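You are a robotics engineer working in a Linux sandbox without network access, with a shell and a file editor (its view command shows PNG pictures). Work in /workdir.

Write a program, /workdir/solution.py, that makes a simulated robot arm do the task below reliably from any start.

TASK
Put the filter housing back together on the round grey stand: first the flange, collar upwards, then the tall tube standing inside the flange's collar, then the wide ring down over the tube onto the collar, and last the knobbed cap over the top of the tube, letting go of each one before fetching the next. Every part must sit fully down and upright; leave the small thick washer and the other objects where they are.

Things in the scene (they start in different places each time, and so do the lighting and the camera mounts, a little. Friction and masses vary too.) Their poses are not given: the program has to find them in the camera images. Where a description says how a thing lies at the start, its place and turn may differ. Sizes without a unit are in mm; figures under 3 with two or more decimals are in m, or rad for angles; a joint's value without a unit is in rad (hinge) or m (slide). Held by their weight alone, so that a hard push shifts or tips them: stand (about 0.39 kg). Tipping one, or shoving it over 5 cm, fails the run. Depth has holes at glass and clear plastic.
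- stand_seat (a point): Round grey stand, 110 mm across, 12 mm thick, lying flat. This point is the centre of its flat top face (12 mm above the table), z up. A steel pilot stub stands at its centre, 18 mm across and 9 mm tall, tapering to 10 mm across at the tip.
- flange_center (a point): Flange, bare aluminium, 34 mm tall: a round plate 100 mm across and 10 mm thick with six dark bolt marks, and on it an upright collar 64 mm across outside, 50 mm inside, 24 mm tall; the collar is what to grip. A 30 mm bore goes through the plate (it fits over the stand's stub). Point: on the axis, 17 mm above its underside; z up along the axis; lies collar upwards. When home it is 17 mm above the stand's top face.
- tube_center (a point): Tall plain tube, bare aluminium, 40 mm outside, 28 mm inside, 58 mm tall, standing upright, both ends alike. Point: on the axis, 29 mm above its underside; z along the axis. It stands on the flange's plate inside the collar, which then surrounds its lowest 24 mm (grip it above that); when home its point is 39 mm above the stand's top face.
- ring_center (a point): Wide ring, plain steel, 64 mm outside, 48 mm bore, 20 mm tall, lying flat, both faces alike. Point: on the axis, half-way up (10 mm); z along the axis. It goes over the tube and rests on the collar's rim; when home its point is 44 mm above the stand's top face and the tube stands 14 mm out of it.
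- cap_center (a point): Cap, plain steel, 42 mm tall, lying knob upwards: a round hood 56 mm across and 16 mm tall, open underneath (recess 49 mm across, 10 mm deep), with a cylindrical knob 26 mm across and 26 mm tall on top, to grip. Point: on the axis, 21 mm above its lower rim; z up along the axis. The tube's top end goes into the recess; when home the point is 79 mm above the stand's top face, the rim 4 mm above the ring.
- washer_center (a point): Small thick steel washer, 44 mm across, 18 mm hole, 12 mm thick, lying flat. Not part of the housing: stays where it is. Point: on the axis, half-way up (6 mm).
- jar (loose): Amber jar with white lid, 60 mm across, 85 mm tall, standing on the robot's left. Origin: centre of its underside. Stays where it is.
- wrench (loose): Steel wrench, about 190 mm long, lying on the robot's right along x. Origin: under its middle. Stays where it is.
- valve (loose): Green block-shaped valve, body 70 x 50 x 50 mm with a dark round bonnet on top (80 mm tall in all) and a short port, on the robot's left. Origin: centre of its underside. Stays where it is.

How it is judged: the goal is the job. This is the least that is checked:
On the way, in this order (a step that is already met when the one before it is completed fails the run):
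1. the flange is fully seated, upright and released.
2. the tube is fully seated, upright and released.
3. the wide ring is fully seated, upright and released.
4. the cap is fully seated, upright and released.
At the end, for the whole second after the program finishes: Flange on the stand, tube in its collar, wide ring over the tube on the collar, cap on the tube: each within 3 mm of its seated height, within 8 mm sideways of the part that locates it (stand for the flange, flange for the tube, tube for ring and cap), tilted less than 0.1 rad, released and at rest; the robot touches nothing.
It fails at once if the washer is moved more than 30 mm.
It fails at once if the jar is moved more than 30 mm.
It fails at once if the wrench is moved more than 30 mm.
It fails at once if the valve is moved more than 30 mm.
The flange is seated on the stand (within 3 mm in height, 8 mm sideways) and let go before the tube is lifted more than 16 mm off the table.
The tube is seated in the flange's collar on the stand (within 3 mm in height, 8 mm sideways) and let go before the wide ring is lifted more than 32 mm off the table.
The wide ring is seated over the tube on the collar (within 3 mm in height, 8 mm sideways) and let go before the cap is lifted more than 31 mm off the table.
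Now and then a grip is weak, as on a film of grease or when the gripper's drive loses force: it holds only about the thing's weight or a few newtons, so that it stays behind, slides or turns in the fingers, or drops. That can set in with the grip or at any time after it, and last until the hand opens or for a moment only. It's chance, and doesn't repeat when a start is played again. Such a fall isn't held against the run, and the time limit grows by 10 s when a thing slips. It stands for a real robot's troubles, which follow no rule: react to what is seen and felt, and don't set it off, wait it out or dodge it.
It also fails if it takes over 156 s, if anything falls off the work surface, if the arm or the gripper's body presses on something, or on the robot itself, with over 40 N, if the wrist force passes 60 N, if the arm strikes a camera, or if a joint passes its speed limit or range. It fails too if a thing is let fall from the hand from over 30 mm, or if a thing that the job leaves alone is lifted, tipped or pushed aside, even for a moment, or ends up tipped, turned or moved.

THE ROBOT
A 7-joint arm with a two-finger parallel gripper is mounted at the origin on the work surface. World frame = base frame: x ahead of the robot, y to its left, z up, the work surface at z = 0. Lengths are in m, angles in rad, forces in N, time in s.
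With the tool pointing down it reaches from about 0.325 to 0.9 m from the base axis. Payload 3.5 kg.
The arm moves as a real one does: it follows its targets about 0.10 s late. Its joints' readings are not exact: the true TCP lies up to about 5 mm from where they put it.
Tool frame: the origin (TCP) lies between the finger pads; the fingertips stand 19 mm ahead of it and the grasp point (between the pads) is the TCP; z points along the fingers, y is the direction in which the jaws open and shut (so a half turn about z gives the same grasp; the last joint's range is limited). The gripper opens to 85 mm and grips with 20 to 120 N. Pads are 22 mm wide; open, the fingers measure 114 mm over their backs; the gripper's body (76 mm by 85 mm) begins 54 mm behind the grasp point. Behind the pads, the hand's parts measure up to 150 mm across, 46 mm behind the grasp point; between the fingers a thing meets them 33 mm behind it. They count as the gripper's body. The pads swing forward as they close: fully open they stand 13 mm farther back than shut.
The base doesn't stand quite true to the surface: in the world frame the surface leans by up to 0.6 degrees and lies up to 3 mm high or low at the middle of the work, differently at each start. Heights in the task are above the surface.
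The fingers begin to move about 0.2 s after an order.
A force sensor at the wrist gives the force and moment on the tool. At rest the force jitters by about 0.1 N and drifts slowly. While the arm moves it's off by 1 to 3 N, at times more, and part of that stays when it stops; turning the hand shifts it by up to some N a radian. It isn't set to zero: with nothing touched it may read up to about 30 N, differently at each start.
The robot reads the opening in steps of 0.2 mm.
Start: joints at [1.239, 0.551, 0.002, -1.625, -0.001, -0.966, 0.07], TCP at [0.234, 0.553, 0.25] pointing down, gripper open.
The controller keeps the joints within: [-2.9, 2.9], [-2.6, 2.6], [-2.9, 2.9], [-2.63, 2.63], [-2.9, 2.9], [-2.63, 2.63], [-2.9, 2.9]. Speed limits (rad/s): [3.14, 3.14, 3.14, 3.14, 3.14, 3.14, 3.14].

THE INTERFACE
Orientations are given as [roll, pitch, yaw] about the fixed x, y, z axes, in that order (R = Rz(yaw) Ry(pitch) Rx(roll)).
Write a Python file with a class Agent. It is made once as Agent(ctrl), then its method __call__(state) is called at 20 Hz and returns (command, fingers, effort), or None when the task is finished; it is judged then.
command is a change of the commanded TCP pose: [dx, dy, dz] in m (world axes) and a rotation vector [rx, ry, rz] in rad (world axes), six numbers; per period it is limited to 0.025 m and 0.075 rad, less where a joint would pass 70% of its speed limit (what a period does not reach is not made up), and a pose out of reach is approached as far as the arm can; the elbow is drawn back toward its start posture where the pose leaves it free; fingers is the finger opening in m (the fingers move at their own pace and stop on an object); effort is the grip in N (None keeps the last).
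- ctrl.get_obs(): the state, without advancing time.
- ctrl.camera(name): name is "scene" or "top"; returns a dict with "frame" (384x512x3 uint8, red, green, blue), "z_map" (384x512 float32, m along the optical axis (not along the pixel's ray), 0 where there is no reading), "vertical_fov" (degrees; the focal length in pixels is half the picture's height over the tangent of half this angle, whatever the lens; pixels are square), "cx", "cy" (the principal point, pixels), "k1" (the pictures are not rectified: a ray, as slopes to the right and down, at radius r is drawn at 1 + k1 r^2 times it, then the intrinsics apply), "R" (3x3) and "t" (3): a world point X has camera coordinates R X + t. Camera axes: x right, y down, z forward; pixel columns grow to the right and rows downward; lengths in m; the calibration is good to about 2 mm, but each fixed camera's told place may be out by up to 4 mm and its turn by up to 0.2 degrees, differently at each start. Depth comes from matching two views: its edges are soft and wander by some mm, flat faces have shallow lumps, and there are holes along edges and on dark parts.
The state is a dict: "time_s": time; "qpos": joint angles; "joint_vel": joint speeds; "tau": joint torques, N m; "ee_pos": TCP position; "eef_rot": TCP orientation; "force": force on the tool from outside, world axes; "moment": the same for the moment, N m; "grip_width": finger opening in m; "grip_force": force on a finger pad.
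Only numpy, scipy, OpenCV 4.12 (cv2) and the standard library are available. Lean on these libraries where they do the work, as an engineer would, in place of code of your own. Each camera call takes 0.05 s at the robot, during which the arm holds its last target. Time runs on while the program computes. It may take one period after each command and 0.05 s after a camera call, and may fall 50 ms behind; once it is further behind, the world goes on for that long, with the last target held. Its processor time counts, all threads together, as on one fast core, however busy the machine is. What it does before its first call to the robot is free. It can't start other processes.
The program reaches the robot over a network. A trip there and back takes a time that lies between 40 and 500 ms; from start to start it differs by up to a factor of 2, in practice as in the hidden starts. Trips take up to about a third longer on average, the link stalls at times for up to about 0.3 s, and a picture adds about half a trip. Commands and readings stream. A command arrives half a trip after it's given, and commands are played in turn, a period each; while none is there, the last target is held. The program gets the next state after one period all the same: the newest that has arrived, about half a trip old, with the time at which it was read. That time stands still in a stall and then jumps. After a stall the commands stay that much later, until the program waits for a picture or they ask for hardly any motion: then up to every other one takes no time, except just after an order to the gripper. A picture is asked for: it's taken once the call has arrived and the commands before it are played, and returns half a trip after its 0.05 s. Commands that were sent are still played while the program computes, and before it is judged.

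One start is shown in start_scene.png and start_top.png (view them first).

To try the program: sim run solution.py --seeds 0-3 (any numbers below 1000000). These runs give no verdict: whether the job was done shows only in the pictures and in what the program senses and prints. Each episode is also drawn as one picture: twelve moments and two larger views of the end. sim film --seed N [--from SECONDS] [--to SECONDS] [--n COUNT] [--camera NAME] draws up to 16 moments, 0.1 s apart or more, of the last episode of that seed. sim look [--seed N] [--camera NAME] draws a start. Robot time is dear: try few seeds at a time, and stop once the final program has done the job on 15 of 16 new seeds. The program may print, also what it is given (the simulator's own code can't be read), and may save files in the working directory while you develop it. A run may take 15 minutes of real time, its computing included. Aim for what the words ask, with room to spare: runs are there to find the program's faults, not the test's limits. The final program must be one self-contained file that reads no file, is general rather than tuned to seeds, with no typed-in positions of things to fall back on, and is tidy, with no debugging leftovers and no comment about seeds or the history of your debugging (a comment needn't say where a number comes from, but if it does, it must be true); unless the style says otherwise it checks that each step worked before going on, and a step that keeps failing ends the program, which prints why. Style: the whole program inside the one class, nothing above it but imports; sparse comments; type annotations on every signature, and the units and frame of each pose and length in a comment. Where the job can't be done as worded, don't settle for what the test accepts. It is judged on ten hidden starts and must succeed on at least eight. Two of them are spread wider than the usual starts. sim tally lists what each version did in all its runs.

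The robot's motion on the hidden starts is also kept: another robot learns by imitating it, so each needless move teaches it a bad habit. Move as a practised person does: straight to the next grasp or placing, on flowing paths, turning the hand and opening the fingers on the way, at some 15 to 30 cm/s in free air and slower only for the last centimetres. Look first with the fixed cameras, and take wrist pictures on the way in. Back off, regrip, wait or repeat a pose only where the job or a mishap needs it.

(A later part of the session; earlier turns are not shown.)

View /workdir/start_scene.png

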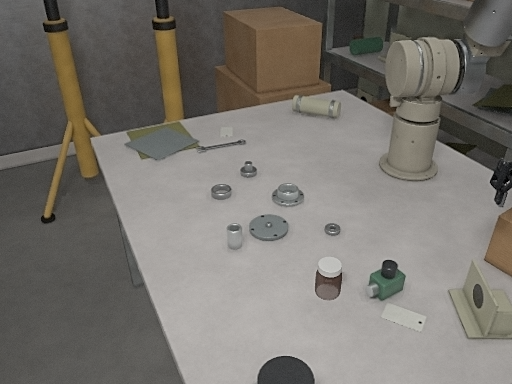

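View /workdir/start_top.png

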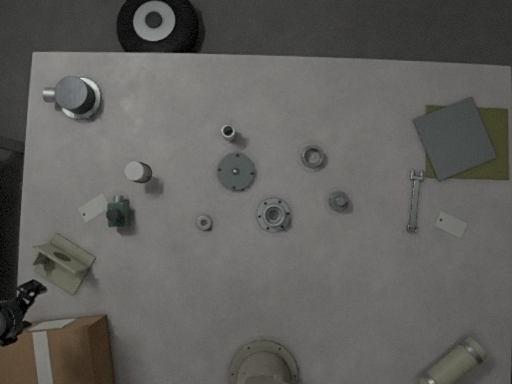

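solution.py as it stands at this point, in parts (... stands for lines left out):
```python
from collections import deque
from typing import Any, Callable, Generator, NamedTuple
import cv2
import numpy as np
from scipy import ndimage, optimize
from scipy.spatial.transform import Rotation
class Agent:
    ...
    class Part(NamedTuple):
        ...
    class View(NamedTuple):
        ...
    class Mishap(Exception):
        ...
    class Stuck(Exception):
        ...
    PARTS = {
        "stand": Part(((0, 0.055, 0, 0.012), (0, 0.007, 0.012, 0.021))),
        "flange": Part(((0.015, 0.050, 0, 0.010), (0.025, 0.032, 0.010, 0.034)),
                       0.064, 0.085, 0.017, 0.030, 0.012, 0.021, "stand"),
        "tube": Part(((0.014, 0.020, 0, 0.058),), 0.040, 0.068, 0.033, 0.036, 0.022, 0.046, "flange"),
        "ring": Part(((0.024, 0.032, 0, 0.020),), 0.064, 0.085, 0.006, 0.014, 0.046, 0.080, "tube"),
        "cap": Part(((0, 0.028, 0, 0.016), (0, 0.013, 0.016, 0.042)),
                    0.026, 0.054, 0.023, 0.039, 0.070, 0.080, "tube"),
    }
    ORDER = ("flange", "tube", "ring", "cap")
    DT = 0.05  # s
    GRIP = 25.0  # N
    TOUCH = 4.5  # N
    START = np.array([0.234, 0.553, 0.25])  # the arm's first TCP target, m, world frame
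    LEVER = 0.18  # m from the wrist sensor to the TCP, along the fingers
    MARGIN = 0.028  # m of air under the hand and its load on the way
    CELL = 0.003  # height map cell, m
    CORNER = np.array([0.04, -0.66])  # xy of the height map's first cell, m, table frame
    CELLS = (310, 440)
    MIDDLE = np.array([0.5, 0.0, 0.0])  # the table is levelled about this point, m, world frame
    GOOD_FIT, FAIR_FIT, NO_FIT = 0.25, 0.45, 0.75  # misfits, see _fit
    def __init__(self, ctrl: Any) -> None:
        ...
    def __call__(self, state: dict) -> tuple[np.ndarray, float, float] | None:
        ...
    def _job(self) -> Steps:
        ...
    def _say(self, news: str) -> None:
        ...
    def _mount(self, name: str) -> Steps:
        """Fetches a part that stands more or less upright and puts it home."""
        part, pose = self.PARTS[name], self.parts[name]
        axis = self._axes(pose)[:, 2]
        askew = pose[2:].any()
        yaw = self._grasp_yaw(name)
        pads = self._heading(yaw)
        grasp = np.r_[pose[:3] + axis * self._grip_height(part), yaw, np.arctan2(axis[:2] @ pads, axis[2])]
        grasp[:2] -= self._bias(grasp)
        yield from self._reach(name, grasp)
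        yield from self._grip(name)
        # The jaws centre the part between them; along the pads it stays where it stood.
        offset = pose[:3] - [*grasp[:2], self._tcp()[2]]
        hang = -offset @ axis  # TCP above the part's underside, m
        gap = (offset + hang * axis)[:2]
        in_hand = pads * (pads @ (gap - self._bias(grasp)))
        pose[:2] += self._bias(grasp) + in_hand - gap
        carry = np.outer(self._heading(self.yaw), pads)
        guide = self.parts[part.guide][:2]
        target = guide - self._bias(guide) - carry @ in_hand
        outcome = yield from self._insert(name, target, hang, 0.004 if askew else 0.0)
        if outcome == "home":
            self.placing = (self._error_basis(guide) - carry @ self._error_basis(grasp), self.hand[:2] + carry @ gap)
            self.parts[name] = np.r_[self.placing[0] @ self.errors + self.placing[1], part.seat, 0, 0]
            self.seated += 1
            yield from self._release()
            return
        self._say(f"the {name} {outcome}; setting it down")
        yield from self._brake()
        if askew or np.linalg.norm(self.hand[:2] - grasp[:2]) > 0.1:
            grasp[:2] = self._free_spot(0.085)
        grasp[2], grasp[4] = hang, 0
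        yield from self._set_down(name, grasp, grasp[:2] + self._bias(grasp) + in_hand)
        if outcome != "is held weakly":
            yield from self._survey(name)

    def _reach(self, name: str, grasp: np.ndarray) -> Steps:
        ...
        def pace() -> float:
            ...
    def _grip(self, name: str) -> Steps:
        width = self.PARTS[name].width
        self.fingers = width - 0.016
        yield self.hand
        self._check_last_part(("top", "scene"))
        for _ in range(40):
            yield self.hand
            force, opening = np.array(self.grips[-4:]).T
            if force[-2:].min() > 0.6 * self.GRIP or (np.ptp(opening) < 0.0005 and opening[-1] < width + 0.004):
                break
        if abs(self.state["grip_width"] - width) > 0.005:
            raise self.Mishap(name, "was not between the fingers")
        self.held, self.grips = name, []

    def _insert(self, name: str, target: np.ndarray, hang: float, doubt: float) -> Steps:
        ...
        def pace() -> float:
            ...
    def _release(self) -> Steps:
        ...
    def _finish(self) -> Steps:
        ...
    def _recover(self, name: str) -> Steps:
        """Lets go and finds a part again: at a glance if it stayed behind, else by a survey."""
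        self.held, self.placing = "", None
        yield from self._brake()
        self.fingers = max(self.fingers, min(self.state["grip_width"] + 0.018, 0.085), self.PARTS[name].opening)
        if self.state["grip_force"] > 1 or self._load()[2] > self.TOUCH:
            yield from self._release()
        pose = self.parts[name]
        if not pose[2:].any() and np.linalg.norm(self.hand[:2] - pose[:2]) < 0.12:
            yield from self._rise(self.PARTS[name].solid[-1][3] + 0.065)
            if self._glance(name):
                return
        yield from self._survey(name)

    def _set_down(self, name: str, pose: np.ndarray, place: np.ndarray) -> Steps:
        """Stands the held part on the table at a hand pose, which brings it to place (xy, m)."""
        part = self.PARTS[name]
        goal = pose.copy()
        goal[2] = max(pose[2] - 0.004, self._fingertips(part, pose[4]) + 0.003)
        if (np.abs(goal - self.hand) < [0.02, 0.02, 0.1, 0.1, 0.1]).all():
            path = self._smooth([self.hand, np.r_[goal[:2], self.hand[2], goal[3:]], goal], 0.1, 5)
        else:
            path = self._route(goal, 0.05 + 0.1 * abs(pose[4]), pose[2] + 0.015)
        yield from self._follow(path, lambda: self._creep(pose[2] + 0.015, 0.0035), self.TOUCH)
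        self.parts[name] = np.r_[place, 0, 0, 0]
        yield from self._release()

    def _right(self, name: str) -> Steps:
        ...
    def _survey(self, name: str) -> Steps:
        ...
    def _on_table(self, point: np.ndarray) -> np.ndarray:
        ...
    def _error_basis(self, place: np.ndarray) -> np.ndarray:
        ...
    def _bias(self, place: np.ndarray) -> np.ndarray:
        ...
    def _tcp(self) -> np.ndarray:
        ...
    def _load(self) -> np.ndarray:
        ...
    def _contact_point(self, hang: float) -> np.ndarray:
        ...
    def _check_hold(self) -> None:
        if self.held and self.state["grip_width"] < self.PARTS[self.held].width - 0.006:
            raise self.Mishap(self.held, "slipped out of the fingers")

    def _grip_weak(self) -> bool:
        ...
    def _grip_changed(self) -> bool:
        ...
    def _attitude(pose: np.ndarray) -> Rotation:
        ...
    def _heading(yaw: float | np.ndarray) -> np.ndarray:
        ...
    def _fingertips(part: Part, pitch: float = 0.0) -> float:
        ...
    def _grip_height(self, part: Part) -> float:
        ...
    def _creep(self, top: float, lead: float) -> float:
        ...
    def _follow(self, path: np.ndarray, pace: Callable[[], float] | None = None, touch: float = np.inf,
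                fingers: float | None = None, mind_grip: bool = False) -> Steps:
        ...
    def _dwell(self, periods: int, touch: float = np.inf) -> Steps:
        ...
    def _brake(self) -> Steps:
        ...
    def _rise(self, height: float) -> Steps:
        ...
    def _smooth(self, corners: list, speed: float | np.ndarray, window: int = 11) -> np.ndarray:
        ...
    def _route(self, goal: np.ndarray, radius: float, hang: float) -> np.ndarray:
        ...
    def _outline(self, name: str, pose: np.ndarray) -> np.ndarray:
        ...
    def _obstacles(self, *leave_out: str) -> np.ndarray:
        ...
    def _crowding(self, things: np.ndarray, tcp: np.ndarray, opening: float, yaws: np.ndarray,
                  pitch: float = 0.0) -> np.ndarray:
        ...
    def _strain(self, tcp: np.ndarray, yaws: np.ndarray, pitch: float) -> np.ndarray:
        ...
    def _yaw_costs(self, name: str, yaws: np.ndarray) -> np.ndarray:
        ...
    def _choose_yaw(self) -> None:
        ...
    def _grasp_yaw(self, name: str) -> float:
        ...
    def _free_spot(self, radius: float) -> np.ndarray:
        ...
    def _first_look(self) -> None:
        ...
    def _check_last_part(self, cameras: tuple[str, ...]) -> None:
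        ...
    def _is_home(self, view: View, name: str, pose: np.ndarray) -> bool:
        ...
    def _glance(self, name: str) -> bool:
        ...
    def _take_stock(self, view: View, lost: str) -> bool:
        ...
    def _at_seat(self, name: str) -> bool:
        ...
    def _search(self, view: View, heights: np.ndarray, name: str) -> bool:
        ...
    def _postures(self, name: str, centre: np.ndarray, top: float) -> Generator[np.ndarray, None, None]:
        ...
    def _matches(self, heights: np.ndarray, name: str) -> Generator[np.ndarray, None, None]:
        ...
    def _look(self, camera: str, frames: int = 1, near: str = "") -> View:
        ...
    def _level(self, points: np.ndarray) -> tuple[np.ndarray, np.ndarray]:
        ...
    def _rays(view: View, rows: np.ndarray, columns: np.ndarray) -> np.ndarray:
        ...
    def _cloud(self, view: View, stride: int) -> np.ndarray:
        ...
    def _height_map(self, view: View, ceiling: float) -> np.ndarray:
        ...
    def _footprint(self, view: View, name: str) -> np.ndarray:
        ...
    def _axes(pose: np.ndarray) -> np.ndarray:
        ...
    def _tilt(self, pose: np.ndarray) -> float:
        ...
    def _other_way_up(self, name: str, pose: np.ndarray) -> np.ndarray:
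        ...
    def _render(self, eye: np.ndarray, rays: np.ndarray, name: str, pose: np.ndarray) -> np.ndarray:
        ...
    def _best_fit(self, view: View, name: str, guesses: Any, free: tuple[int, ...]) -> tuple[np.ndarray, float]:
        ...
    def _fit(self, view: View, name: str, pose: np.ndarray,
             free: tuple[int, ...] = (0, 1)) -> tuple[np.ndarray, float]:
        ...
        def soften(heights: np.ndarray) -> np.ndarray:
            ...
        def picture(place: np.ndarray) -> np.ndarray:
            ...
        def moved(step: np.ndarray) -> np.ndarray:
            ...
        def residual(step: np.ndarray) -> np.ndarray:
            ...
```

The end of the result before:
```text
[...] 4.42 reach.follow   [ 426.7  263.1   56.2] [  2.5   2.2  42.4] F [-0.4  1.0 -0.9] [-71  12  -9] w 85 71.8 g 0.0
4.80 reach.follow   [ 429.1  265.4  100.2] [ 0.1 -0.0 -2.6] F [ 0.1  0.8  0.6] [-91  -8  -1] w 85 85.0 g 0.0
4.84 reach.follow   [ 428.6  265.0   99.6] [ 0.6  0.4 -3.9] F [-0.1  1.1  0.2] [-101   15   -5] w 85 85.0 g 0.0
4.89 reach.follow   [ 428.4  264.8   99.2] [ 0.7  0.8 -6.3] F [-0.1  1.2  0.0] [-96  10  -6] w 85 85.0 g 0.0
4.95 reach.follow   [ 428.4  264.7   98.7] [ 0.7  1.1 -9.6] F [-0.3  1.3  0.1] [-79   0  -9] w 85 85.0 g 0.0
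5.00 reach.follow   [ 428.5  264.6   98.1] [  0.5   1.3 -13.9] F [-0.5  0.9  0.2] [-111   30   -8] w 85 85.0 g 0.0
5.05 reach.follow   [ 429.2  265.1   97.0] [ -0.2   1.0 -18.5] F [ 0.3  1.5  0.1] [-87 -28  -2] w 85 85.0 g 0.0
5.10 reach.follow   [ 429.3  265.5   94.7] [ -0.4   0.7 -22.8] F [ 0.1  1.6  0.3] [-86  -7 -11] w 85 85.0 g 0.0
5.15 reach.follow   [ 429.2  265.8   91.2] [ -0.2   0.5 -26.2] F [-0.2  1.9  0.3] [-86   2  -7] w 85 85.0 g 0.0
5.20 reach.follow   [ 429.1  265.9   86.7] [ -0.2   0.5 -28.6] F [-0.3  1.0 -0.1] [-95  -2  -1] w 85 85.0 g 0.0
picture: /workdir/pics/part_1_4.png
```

```bash
cd /workdir; python3 - <<'E'
s=open('solution.py').read()
def rep(a,b):
    global s
    assert s.count(a)==1,(a,s.count(a));s=s.replace(a,b)
rep("self.fingers = width - 0.016","self.fingers = width - 0.009")
rep(".width - 0.006:",".width - 0.0055:")
rep('''        yield from self._brake()
        if askew or''','''        yield from self._brake()
        yield from self._dwell(7)  # the readings catch up, lest empty fingers come down on the part
        if askew or''')
rep('''        yield from self._follow(path, lambda: self._creep(pose[2] + 0.015, 0.0035), self.TOUCH)
''','''        slack = part.solid[-1][3] - part.tips  # how far the part can have slid down, m
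        yield from self._follow(path, lambda: self._creep(pose[2] + slack, 0.0035), self.TOUCH)
''')
open('solution.py','w').write(s)
E
cat >> inj.py <<'E'
_E=Agent
class Agent(_E):
    TIP={}
    def _insert(s,name,target,hang,doubt):
        if name in s.TIP:
            yaw,pitch,z=s.TIP.pop(name);spot=s._free_spot(.12)
            yield from s._follow(s._route(np.r_[spot,z,yaw,pitch],.1,.06));yield from s._dwell(6)
            yield from s._release();yield from s._dwell(10);print('INJECT tip',name,spot)
            yield from s._rise(.13);raise s.Mishap(name,'tipped')
        return (yield from super()._insert(name,target,hang,doubt))
E
(cat solution.py dev_tail.py inj.py; echo "Agent.TIP={'tube':(1.2,1.0,.045),'cap':(.6,1.2,.055)}") > dev.py; sim run dev.py --seeds 12-13
```

```text
seed 12: ran (87.9 s, 0.56 s of it while the program computed)
  peaks (forces smoothed over 0.04 s; joint_speed as a share of its limit): {'wrist_N': 27.97, 'joint_speed': 0.7}
  printed:
    LOG 2148
        home seat err 0.2 pick yaw 0.26 grip ptp [0.635 0.   ]
    7.5 release flange bias [ 0. -2.  0.  0.  0.] yaw 0.26
        home? flange scene True 0.03 [-0.1  0.5 -0. ]
    13.3 release tube bias [-0.058 -1.783 -0.007 -0.012  0.035] yaw 0.26
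    INJECT tip tube [ 0.463 -0.117]
    14.8 s: the tube tipped
        glance tube False [0. 0. 0. 0. 0.]
        home? tube top False 0.95 [-30.5 147.7 -39. ]
        search tube True [ 0.445 -0.146  0.019 -1.418  0.626] 0.018887808330796424
    17.3 s: the tube lies on its side; standing it up
    28.2 release tube bias [-0.058 -1.783 -0.007 -0.012  0.035] yaw 0.26
        glance tube True [-2.906  4.707  0.     0.     0.   ]
        home seat err -0.3 pick yaw 0.26 grip ptp [0.945 0.   ]
    36.3 release tube bias [-0.058 -1.783 -0.007 -0.012  0.035] yaw 0.26
        home? tube scene True 0.05 [-0.7  1.4  0. ]
        home seat err -0.7 pick yaw 0.26 grip ptp [0.701 0.   ]
    43.8 release ring bias [-0.174 -1.352  0.105 -0.048  0.12 ] yaw 0.26
        home? ring top True 0.21 [ 0.8 -0.7  0.9]
    50.2 release cap bias [-0.053 -1.803 -0.533  0.031 -0.008] yaw 0.26
    INJECT tip cap [0.526 0.216]
    51.7 s: the cap tipped
        glance cap False [0. 0. 0. 0. 0.]
        home? cap top False 0.92 [ -36.1 -146.6  -13.3]
        search cap True [0.519 0.229 0.025 0.125 2.103] 0.1286984904932771
    55.0 s: the cap lies on its side; standing it up
    60.9 s: the cap was not between the fingers
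        home? cap top False 0.96 [ -22.9 -199.4  -36.9]
        search cap True [ 0.519  0.232  0.025 -0.325  2.088] 0.12382975551697371
    64.8 s: the cap lies on its side; standing it up
    78.0 release cap bias [-0.053 -1.803 -0.533  0.031 -0.008] yaw 0.26
        glance cap True [-2.618 -2.626  0.     0.     0.   ]
        home seat err 0.4 pick yaw 0.26 grip ptp [0.426 0.   ]
    85.2 release cap bias [-0.053 -1.803 -0.533  0.031 -0.008] yaw 0.26
        home? cap scene True 0.15 [-1.3  0.1 -1.4]
    86.2 s: the housing is assembled
seed 13: ran (105.75 s, 1.06 s of it while the program computed)
  peaks (forces smoothed over 0.04 s; joint_speed as a share of its limit): {'wrist_N': 17.6, 'joint_speed': 0.7}
  printed:
    LOG 5544
        home seat err -0.0 pick yaw 0.00 grip ptp [0.667 0.   ]
    6.8 release flange bias [ 0. -2.  0.  0.  0.] yaw 0.00
        home? flange top True 0.09 [-3.2 -1.3  0. ]
    12.7 release tube bias [ 0.    -2.309 -4.465 -0.255 -0.479] yaw 0.00
    INJECT tip tube [ 0.607 -0.192]
    14.2 s: the tube tipped
        glance tube False [0. 0. 0. 0. 0.]
        home? tube top False 0.98 [ 56.8 164.7 -33.4]
        search tube True [ 0.598 -0.231  0.018 -1.407  0.566] 0.024571204122387957
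    16.8 s: the tube lies on its side; standing it up
    29.7 release tube bias [ 0.    -2.309 -4.465 -0.255 -0.479] yaw 0.00
        glance tube True [3.139 6.415 0.    0.    0.   ]
        home seat err 0.2 pick yaw 0.00 grip ptp [0.579 0.   ]
    37.2 release tube bias [ 0.    -2.309 -4.465 -0.255 -0.479] yaw 0.00
        home? tube top True 0.25 [-1.7 -0.1 -1.7]
        home seat err 0.1 pick yaw 0.00 grip ptp [0.628 0.   ]
    43.5 release ring bias [ 0.    -2.334 -3.502 -0.399 -0.392] yaw 0.00
        home? ring top True 0.23 [ 0.2 -0.6  0. ]
    49.6 release cap bias [ 0.    -2.484 -3.535 -0.388 -0.424] yaw 0.00
    INJECT tip cap [0.64 0.18]
    51.1 s: the cap tipped
        glance cap False [0. 0. 0. 0. 0.]
        home? cap top False 0.96 [ -38.6 -184.   -18.8]
        search cap True [ 0.624  0.18   0.026 -0.11   2.114] 0.08655420356607373
    54.0 s: the cap lies on its side; standing it up
    58.1 s: the cap could not be reached: the fingers met something
        home? cap top False 0.88 [ -11.5 -202.6  -20.3]
        search cap True [ 0.626  0.175  0.026 -0.182  2.091] 0.09087284452586139
    61.4 s: the cap lies on its side; standing it up
    65.8 s: the cap could not be reached: the fingers met something
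        home? cap top False 0.87 [ -27.1 -179.   -33.1]
        search cap True [ 0.626  0.174  0.025 -0.133  2.119] 0.09423135293186385
    69.3 s: the cap lies on its side; standing it up
    74.6 s: the cap was not between the fingers
        home? cap top False 0.78 [ -12.3 -191.5  -17.1]
        search cap True [0.625 0.172 0.026 0.521 2.025] 0.08820329556736299
    78.0 s: the cap lies on its side; standing it up
    83.1 s: the cap was not between the fingers
        home? cap top False 0.83 [ -14.3 -188.5  -19.3]
        search cap True [0.625 0.168 0.026 1.127 1.8  ] 0.10498217675499066
    86.4 s: the cap lies on its side; standing it up
    91.7 s: the cap was not between the fingers
        home? cap top False 0.86 [ -12.  -184.4  -19.4]
        search cap True [0.621 0.163 0.026 1.687 1.246] 0.09918255694441712
    95.1 s: the cap lies on its side; standing it up
    100.5 s: the cap was not between the fingers
        home? cap top False 0.98 [ -12.4 -171.7  -37.6]
        search cap True [0.613 0.162 0.026 2.006 0.439] 0.14462207367436802
    103.8 s: stopped: every try to fit the cap has failed
seed 12 drawn, picture: /workdir/pics/film_33_12.png
seed 13 drawn, picture: /workdir/pics/film_33_13.png
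2 run
```

```bash
cd /workdir; python3 - <<'E'
import pickle,numpy as np
from scipy.spatial.transform import Rotation as R
np.set_printoptions(precision=2,suppress=True,linewidth=200)
for i,rs in(('5544',((17,31),(54,60))),('2148',((17,30),(55,62)))):
  L=pickle.load(open(f'/workdir/logs/{i}.pkl','rb'))[0]
  for a,b in rs:
    print(i)
    for s in L[::10]:
        if a<s['time_s']<b:
            h=s['hand'];e=(R.from_euler('xyz',s['eef_rot'])*R.from_euler('xyz',[np.pi,h[4],h[3]]).inv()).as_rotvec()
            print('%.1f %-14s'%(s['time_s'],s['tag'][-14:]),h,(s['cmd']-s['tcp'])*1e3,e,s['qpos'],'%.1f'%np.abs(s['joint_vel']).max(),'%.1f'%s['load'][2],'%.1f %.0f'%(s['grip_width']*1e3,s['grip_force']))
E
sim film --seed 13 --from 55 --to 62 --n 12
```

View /workdir/pics/film_33_13.png

```text
5544
17.5 reach.follow   [ 0.23 -0.37  0.17  1.18  0.07] [34.83 15.83 -1.43] [ 0.06 -0.02 -0.01] [-1.06  0.41  0.08 -2.18 -0.07 -0.55 -2.11] 0.4 -0.0 74.3 0
18.0 reach.follow   [ 0.35 -0.31  0.16  1.18  0.3 ] [69.24 31.32 -9.05] [ 0.12 -0.05 -0.  ] [-0.56  0.48 -0.15 -2.18 -0.21 -0.44 -1.68] 1.4 0.4 74.3 0
18.5 reach.follow   [ 0.48 -0.26  0.13  1.19  0.52] [ 81.84  36.5  -18.22] [ 0.14 -0.06 -0.  ] [-0.06  0.7  -0.37 -2.03 -0.29 -0.48 -1.28] 0.8 -0.5 74.3 0
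19.0 reach.follow   [ 0.6  -0.2   0.09  1.19  0.73] [ 76.67  32.15 -25.5 ] [ 0.13 -0.05  0.  ] [ 0.2   0.96 -0.43 -1.74 -0.33 -0.7  -1.  ] 0.7 -0.7 68.0 0
19.5 reach.follow   [ 0.61 -0.19  0.05  1.19  0.76] [  4.17  -1.57 -17.96] [0.01 0.   0.  ] [ 0.26  1.17 -0.39 -1.45 -0.39 -0.93 -0.86] 0.2 -0.2 68.0 0
20.0 reach.follow   [ 0.61 -0.19  0.04  1.19  0.76] [ 0.61  0.26 -4.12] [ 0. -0. -0.] [ 0.25  1.2  -0.37 -1.43 -0.42 -0.93 -0.82] 0.0 -0.0 68.0 0
20.5 reach.follow   [ 0.61 -0.19  0.04  1.19  0.76] [ 0.38  0.3  -4.06] [-0. -0. -0.] [ 0.24  1.21 -0.36 -1.44 -0.44 -0.92 -0.8 ] 0.0 0.2 68.0 0
21.0 reach.follow   [ 0.61 -0.19  0.03  1.19  0.76] [ 0.38  0.3  -4.07] [-0. -0. -0.] [ 0.24  1.21 -0.34 -1.44 -0.45 -0.92 -0.78] 0.0 0.1 68.0 0
21.5 reach.follow   [ 0.61 -0.19  0.03  1.19  0.76] [ 0.5   0.3  -3.48] [-0. -0. -0.] [ 0.23  1.21 -0.33 -1.44 -0.46 -0.92 -0.77] 0.0 0.0 68.0 0
22.0 grip           [ 0.61 -0.19  0.03  1.19  0.76] [ 0.5   0.31 -0.05] [-0. -0. -0.] [ 0.23  1.22 -0.32 -1.44 -0.47 -0.92 -0.76] 0.0 0.3 68.0 0
22.5 et_down.follow [ 0.61 -0.19  0.03  1.19  0.76] [0.38 0.2  7.37] [ 0. -0. -0.] [ 0.23  1.21 -0.32 -1.45 -0.48 -0.92 -0.76] 0.0 -0.0 39.3 28
23.0 et_down.follow [ 0.61 -0.19  0.1   1.19  0.71] [ 1.29  0.32 60.87] [-0.04  0.02  0.  ] [ 0.22  1.19 -0.31 -1.45 -0.49 -0.93 -0.76] 0.2 -0.8 39.3 28
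23.5 et_down.follow [ 0.61 -0.19  0.1   1.17  0.42] [0.62 0.41 1.34] [-0.25  0.1   0.02] [ 0.2   1.06 -0.29 -1.48 -0.46 -0.97 -0.84] 0.3 0.4 39.3 28
24.0 et_down.follow [ 0.61 -0.19  0.1   1.15  0.12] [ 2.19  2.46 -1.88] [-0.26  0.11  0.02] [ 0.03  0.91 -0.17 -1.55 -0.34 -0.84 -1.  ] 0.4 0.7 39.3 28
24.5 et_down.follow [ 0.61 -0.19  0.1   1.13 -0.18] [ 2.92  3.11 -2.3 ] [-0.25  0.12  0.02] [-0.2   0.8   0.01 -1.62 -0.15 -0.75 -1.23] 0.5 1.1 39.3 28
25.0 et_down.follow [ 0.61 -0.19  0.1   1.11 -0.48] [ 3.46  3.72 -2.19] [-0.25  0.12  0.02] [-0.49  0.75  0.22 -1.66  0.07 -0.72 -1.5 ] 0.6 0.9 39.3 28
25.5 et_down.follow [ 0.61 -0.19  0.09  1.09 -0.74] [  3.08   4.76 -10.56] [-0.23  0.11  0.01] [-0.76  0.77  0.42 -1.69  0.29 -0.74 -1.77] 0.5 0.7 39.3 28
26.0 et_down.follow [ 0.61 -0.19  0.06  1.09 -0.76] [  4.06   5.59 -27.22] [-0.02  0.01 -0.  ] [-0.95  0.87  0.56 -1.68  0.46 -0.79 -1.99] 0.2 0.4 39.3 28
26.5 et_down.follow [ 0.61 -0.19  0.06  1.09 -0.76] [ 0.48  0.08 -4.  ] [0. 0. 0.] [-0.95  0.92  0.55 -1.67  0.48 -0.77 -2.03] 0.0 0.2 39.3 28
26.9 et_down.follow [ 0.61 -0.19  0.05  1.09 -0.76] [ 0.18  0.61 -3.5 ] [-0. -0. -0.] [-0.94  0.93  0.53 -1.66  0.49 -0.77 -2.05] 0.0 0.4 39.3 28
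27.5 et_down.follow [ 0.61 -0.19  0.05  1.09 -0.76] [ 0.37  0.33 -3.54] [ 0.  0. -0.] [-0.93  0.94  0.52 -1.66  0.5  -0.77 -2.06] 0.0 0.5 39.3 28
28.0 et_down.follow [ 0.61 -0.19  0.05  1.09 -0.76] [ 0.4   0.31 -3.51] [ 0.  0. -0.] [-0.92  0.94  0.51 -1.65  0.51 -0.77 -2.08] 0.0 0.6 39.3 28
28.5 et_down.follow [ 0.61 -0.19  0.04  1.09 -0.76] [ 0.33  0.39 -3.51] [-0.  0. -0.] [-0.92  0.95  0.5  -1.65  0.52 -0.77 -2.08] 0.0 0.4 39.3 28
29.0 et_down.follow [ 0.61 -0.19  0.04  1.09 -0.76] [ 0.36  0.35 -3.51] [ 0.  0. -0.] [-0.91  0.95  0.49 -1.64  0.53 -0.77 -2.09] 0.0 0.4 39.3 28
29.5 et_down.follow [ 0.61 -0.19  0.04  1.09 -0.76] [ 0.35  0.37 -3.5 ] [ 0.  0. -0.] [-0.91  0.96  0.48 -1.64  0.53 -0.77 -2.1 ] 0.0 0.4 39.3 28
30.0 elease.release [ 0.61 -0.19  0.04  1.09 -0.76] [ 0.09  0.01 -0.14] [ 0. -0. -0.] [-0.9   0.96  0.48 -1.64  0.54 -0.77 -2.11] 0.0 8.5 39.3 28
30.5 rise.follow    [ 0.61 -0.19  0.07  1.09 -0.76] [ 0.47  0.56 27.23] [-0.  0. -0.] [-0.9   0.96  0.47 -1.63  0.54 -0.77 -2.11] 0.0 1.5 57.3 0
5544
54.5 reach.follow   [0.3  0.31 0.17 0.59 0.01] [14.2   2.54  3.37] [ 0.11 -0.07 -0.01] [ 0.83  0.35  0.11 -2.31 -0.09 -0.36  0.44] 0.0 0.3 60.7 0
55.0 reach.follow   [0.39 0.28 0.18 0.46 0.27] [ 55.1  -11.99   4.41] [ 0.15 -0.19  0.04] [ 0.68  0.42  0.14 -2.14 -0.01 -0.61  0.31] 1.0 1.4 60.7 0
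55.5 reach.follow   [0.49 0.25 0.17 0.3  0.57] [ 55.58 -11.79   0.64] [ 0.11 -0.22  0.03] [ 0.44  0.64  0.16 -1.73  0.02 -1.09  0.24] 1.0 -0.0 60.7 0
56.0 reach.follow   [0.59 0.21 0.15 0.15 0.87] [ 58.06 -12.72  -3.27] [ 0.06 -0.23  0.02] [ 0.26  0.93  0.24 -1.25  0.   -1.58  0.29] 1.1 0.0 54.1 0
56.5 reach.follow   [0.66 0.19 0.11 0.05 1.06] [ 24.32   0.63 -16.91] [ 0.02 -0.15 -0.03] [ 0.15  1.33  0.46 -0.51 -0.11 -2.2   0.42] 1.8 0.3 54.1 0
57.0 reach.follow   [0.66 0.19 0.06 0.05 1.06] [11.34  5.33 -9.52] [ 0.01 -0.1  -0.05] [ 0.11  1.49  0.81 -0.29 -0.43 -2.35  0.46] 0.5 -0.2 54.1 0
57.5 reach.follow   [0.66 0.19 0.04 0.05 1.06] [11.56  5.19  3.7 ] [ 0.01 -0.1  -0.05] [ 0.06  1.5   0.98 -0.36 -0.58 -2.32  0.5 ] 0.2 4.2 54.1 2
58.0 reach.follow   [0.66 0.19 0.03 0.05 1.06] [ 9.29  4.85 -1.77] [ 0.01 -0.11 -0.05] [ 0.04  1.5   1.04 -0.4  -0.63 -2.31  0.52] 0.1 7.4 54.1 4
58.5 survey.follow  [0.66 0.19 0.04 0.05 1.06] [9.23 3.64 7.92] [ 0.01 -0.11 -0.05] [ 0.03  1.5   1.07 -0.41 -0.65 -2.3   0.53] 0.0 0.5 72.0 0
59.0 survey.follow  [0.66 0.19 0.11 0.05 1.06] [ 9.06  4.39 41.81] [ 0.01 -0.11 -0.05] [ 0.01  1.44  1.02 -0.48 -0.56 -2.3   0.57] 0.3 -0.3 72.0 0
59.5 survey.follow  [0.63 0.2  0.18 0.05 0.98] [-16.37  12.58  27.39] [ 0.01 -0.03 -0.05] [ 0.01  1.32  0.93 -0.55 -0.4  -2.32  0.61] 0.7 -0.4 72.0 0
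2148
17.8 reach.follow   [ 0.22 -0.37  0.17  1.2   0.01] [ 3.12  1.96 -0.75] [ 0.01 -0.   -0.  ] [-1.04  0.41  0.12 -2.2  -0.09 -0.54 -2.06] 0.0 0.0 75.4 0
18.3 reach.follow   [ 0.29 -0.29  0.16  1.19  0.24] [49.17 53.71 -6.82] [ 0.14 -0.06  0.  ] [-0.79  0.42 -0.02 -2.24 -0.16 -0.46 -1.85] 1.6 0.4 75.4 0
18.8 reach.follow   [ 0.38 -0.19  0.13  1.17  0.54] [ 47.72  51.14 -17.49] [ 0.15 -0.06  0.01] [ 0.08  0.67 -0.45 -2.21 -0.29 -0.37 -1.2 ] 1.3 -0.1 75.4 0
19.3 reach.follow   [ 0.46 -0.11  0.08  1.16  0.77] [ 31.91  33.82 -29.49] [ 0.1  -0.04  0.01] [ 0.48  0.98 -0.52 -1.96 -0.25 -0.63 -0.85] 0.7 0.8 68.0 0
19.8 reach.follow   [ 0.46 -0.11  0.05  1.16  0.78] [  1.04   0.18 -13.89] [ 0.  0. -0.] [ 0.53  1.13 -0.47 -1.82 -0.27 -0.75 -0.7 ] 0.1 -0.3 68.0 0
20.3 reach.follow   [ 0.46 -0.11  0.04  1.16  0.78] [-0.38  0.1  -4.02] [ 0. -0. -0.] [ 0.51  1.15 -0.45 -1.82 -0.29 -0.73 -0.67] 0.1 0.2 68.0 0
20.8 reach.follow   [ 0.46 -0.11  0.03  1.16  0.78] [ 0.44  0.29 -3.77] [-0. -0. -0.] [ 0.5   1.16 -0.43 -1.82 -0.31 -0.73 -0.64] 0.0 -0.2 68.0 0
21.3 reach.follow   [ 0.46 -0.11  0.03  1.16  0.78] [ 0.41  0.31 -4.06] [-0. -0. -0.] [ 0.5   1.16 -0.42 -1.82 -0.33 -0.72 -0.62] 0.0 0.4 68.0 0
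21.8 grip           [ 0.46 -0.11  0.03  1.16  0.78] [0.73 0.43 0.17] [-0.  0. -0.] [ 0.49  1.16 -0.41 -1.82 -0.35 -0.72 -0.61] 0.0 -0.2 64.6 0
22.3 et_down.follow [ 0.46 -0.11  0.04  1.16  0.78] [ 0.51  0.13 18.29] [ 0. -0. -0.] [ 0.49  1.16 -0.4  -1.83 -0.36 -0.72 -0.6 ] 0.0 -1.0 40.5 6
22.8 et_down.follow [ 0.46 -0.11  0.12  1.17  0.74] [ 0.31  0.3  37.22] [-0.03  0.01 -0.01] [ 0.49  1.05 -0.41 -1.85 -0.37 -0.79 -0.63] 0.3 0.1 39.3 29
23.3 et_down.follow [ 0.46 -0.11  0.13  1.26  0.47] [ 0.68  0.52 -2.88] [-0.16  0.05 -0.05] [ 0.44  0.88 -0.39 -1.93 -0.37 -0.73 -0.74] 0.5 0.8 39.3 29
23.8 et_down.follow [ 0.46 -0.11  0.13  1.36  0.17] [ 2.13  1.52 -3.43] [-0.16  0.04 -0.06] [ 0.23  0.69 -0.25 -2.05 -0.31 -0.54 -1.01] 0.7 -0.1 39.3 29
24.3 et_down.follow [ 0.46 -0.11  0.12  1.46 -0.13] [ 2.51  2.22 -7.2 ] [-0.16  0.02 -0.05] [-0.18  0.55  0.05 -2.11 -0.11 -0.49 -1.44] 1.0 0.2 39.3 29
24.8 et_down.follow [ 0.46 -0.11  0.11  1.56 -0.43] [ 3.82  2.78 -8.22] [-0.17  0.01 -0.06] [-0.59  0.55  0.35 -2.09  0.14 -0.59 -1.91] 0.8 -0.2 39.3 29
25.3 et_down.follow [ 0.46 -0.12  0.1   1.65 -0.72] [ 3.99  2.93 -9.34] [-0.17 -0.01 -0.05] [-0.83  0.68  0.49 -1.97  0.28 -0.82 -2.22] 0.5 0.0 39.3 29
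25.8 et_down.follow [ 0.46 -0.12  0.06  1.67 -0.78] [  2.59   1.79 -16.47] [-0.01  0.   -0.  ] [-0.9   0.84  0.51 -1.85  0.31 -0.98 -2.36] 0.2 -0.4 39.3 29
26.3 et_down.follow [ 0.46 -0.12  0.06  1.67 -0.78] [ 0.49  0.38 -3.53] [-0.  0.  0.] [-0.87  0.89  0.47 -1.83  0.33 -0.96 -2.39] 0.1 -0.3 39.3 29
26.8 et_down.follow [ 0.46 -0.12  0.05  1.67 -0.78] [ 0.33  0.36 -3.48] [-0. -0. -0.] [-0.85  0.9   0.44 -1.82  0.35 -0.96 -2.42] 0.1 -0.0 39.3 29
27.3 et_down.follow [ 0.46 -0.12  0.05  1.67 -0.78] [ 0.44  0.27 -3.55] [ 0.  0. -0.] [-0.83  0.91  0.42 -1.81  0.36 -0.97 -2.44] 0.0 -0.2 39.3 29
27.8 et_down.follow [ 0.46 -0.12  0.04  1.67 -0.78] [ 0.58  0.18 -3.62] [ 0.  0. -0.] [-0.82  0.92  0.4  -1.8   0.37 -0.96 -2.46] 0.0 -0.4 39.3 29
28.3 elease.release [ 0.46 -0.12  0.04  1.67 -0.78] [ 0.55 -0.17 -0.13] [0. 0. 0.] [-0.81  0.93  0.38 -1.79  0.39 -0.97 -2.47] 0.0 17.7 39.3 30
28.8 rise.follow    [ 0.46 -0.12  0.08  1.67 -0.78] [ 0.85 -0.16 34.85] [ 0.  0. -0.] [-0.8   0.93  0.37 -1.79  0.39 -0.97 -2.48] 0.1 0.4 57.3 0
29.7 reach.follow   [ 0.46 -0.12  0.12  1.66 -0.77] [ 0.43  0.36 -0.76] [0.   0.   0.01] [-0.79  0.78  0.36 -1.8   0.43 -1.09 -2.44] 0.0 0.7 57.3 0
2148
55.8 reach.follow   [0.26 0.35 0.18 0.59 0.01] [ 4.08 -1.14  8.45] [ 0.01 -0.01  0.01] [ 1.09  0.46 -0.07 -2.13  0.06 -0.55  0.38] 0.0 0.0 60.7 0
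56.2 reach.follow   [0.33 0.32 0.19 0.43 0.27] [ 43.95 -17.21  -1.98] [ 0.07 -0.14  0.1 ] [ 0.97  0.47 -0.05 -2.01  0.09 -0.77  0.32] 0.8 -0.0 60.7 0
56.8 reach.follow   [0.41 0.28 0.18 0.25 0.57] [ 43.92 -16.8   -6.7 ] [ 0.04 -0.15  0.1 ] [ 0.68  0.66  0.01 -1.69  0.14 -1.18  0.27] 0.8 -0.6 60.7 0
57.2 reach.follow   [0.5  0.25 0.16 0.06 0.87] [ 47.2  -17.91 -12.66] [ 0.02 -0.16  0.1 ] [ 0.43  0.9   0.1  -1.35  0.15 -1.57  0.31] 0.8 -1.0 54.1 0
57.8 reach.follow   [ 0.55  0.23  0.11 -0.06  1.05] [ 22.52  -7.5  -30.09] [-0.01 -0.07  0.05] [ 0.24  1.17  0.24 -0.95  0.16 -1.95  0.44] 0.9 0.5 54.1 0
58.2 reach.follow   [ 0.55  0.23  0.06 -0.06  1.05] [  1.36  -0.57 -27.12] [-0.  0.  0.] [ 0.18  1.31  0.34 -0.79  0.12 -2.03  0.5 ] 0.1 -0.3 54.1 0
58.7 reach.follow   [ 0.55  0.23  0.04 -0.06  1.05] [ 0.52  0.32 -6.24] [-0.  0. -0.] [ 0.17  1.36  0.38 -0.78  0.08 -2.    0.5 ] 0.1 -0.6 54.1 0
59.2 reach.follow   [ 0.55  0.23  0.04 -0.06  1.05] [ 0.27  0.27 -4.06] [-0. -0. -0.] [ 0.16  1.36  0.41 -0.78  0.05 -1.99  0.51] 0.0 -0.1 54.1 0
59.8 reach.follow   [ 0.55  0.23  0.03 -0.06  1.05] [ 0.33  0.48 -4.13] [-0. -0. -0.] [ 0.15  1.37  0.43 -0.78  0.03 -1.99  0.52] 0.0 0.0 54.1 0
60.2 reach.follow   [ 0.55  0.23  0.02 -0.06  1.05] [ 0.68  0.35 -3.3 ] [-0.  0. -0.] [ 0.14  1.38  0.45 -0.78  0.02 -1.98  0.53] 0.0 0.0 54.1 0
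60.7 grip           [ 0.55  0.23  0.02 -0.06  1.05] [ 0.3   0.23 -0.1 ] [ 0. -0. -0.] [ 0.14  1.38  0.46 -0.78  0.01 -1.98  0.53] 0.0 0.8 43.4 16
61.2 elease.release [ 0.55  0.23  0.02 -0.06  1.05] [ 0.5   0.26 -0.23] [-0. -0. -0.] [ 0.13  1.38  0.47 -0.79  0.   -1.98  0.54] 0.0 0.5 42.0 24
61.8 survey.follow  [ 0.55  0.23  0.08 -0.06  1.05] [ 0.88  0.57 44.41] [-0.  0.  0.] [ 0.13  1.37  0.47 -0.8   0.   -1.98  0.54] 0.1 -1.5 60.0 0
picture: /workdir/pics/part_2_13.png
```

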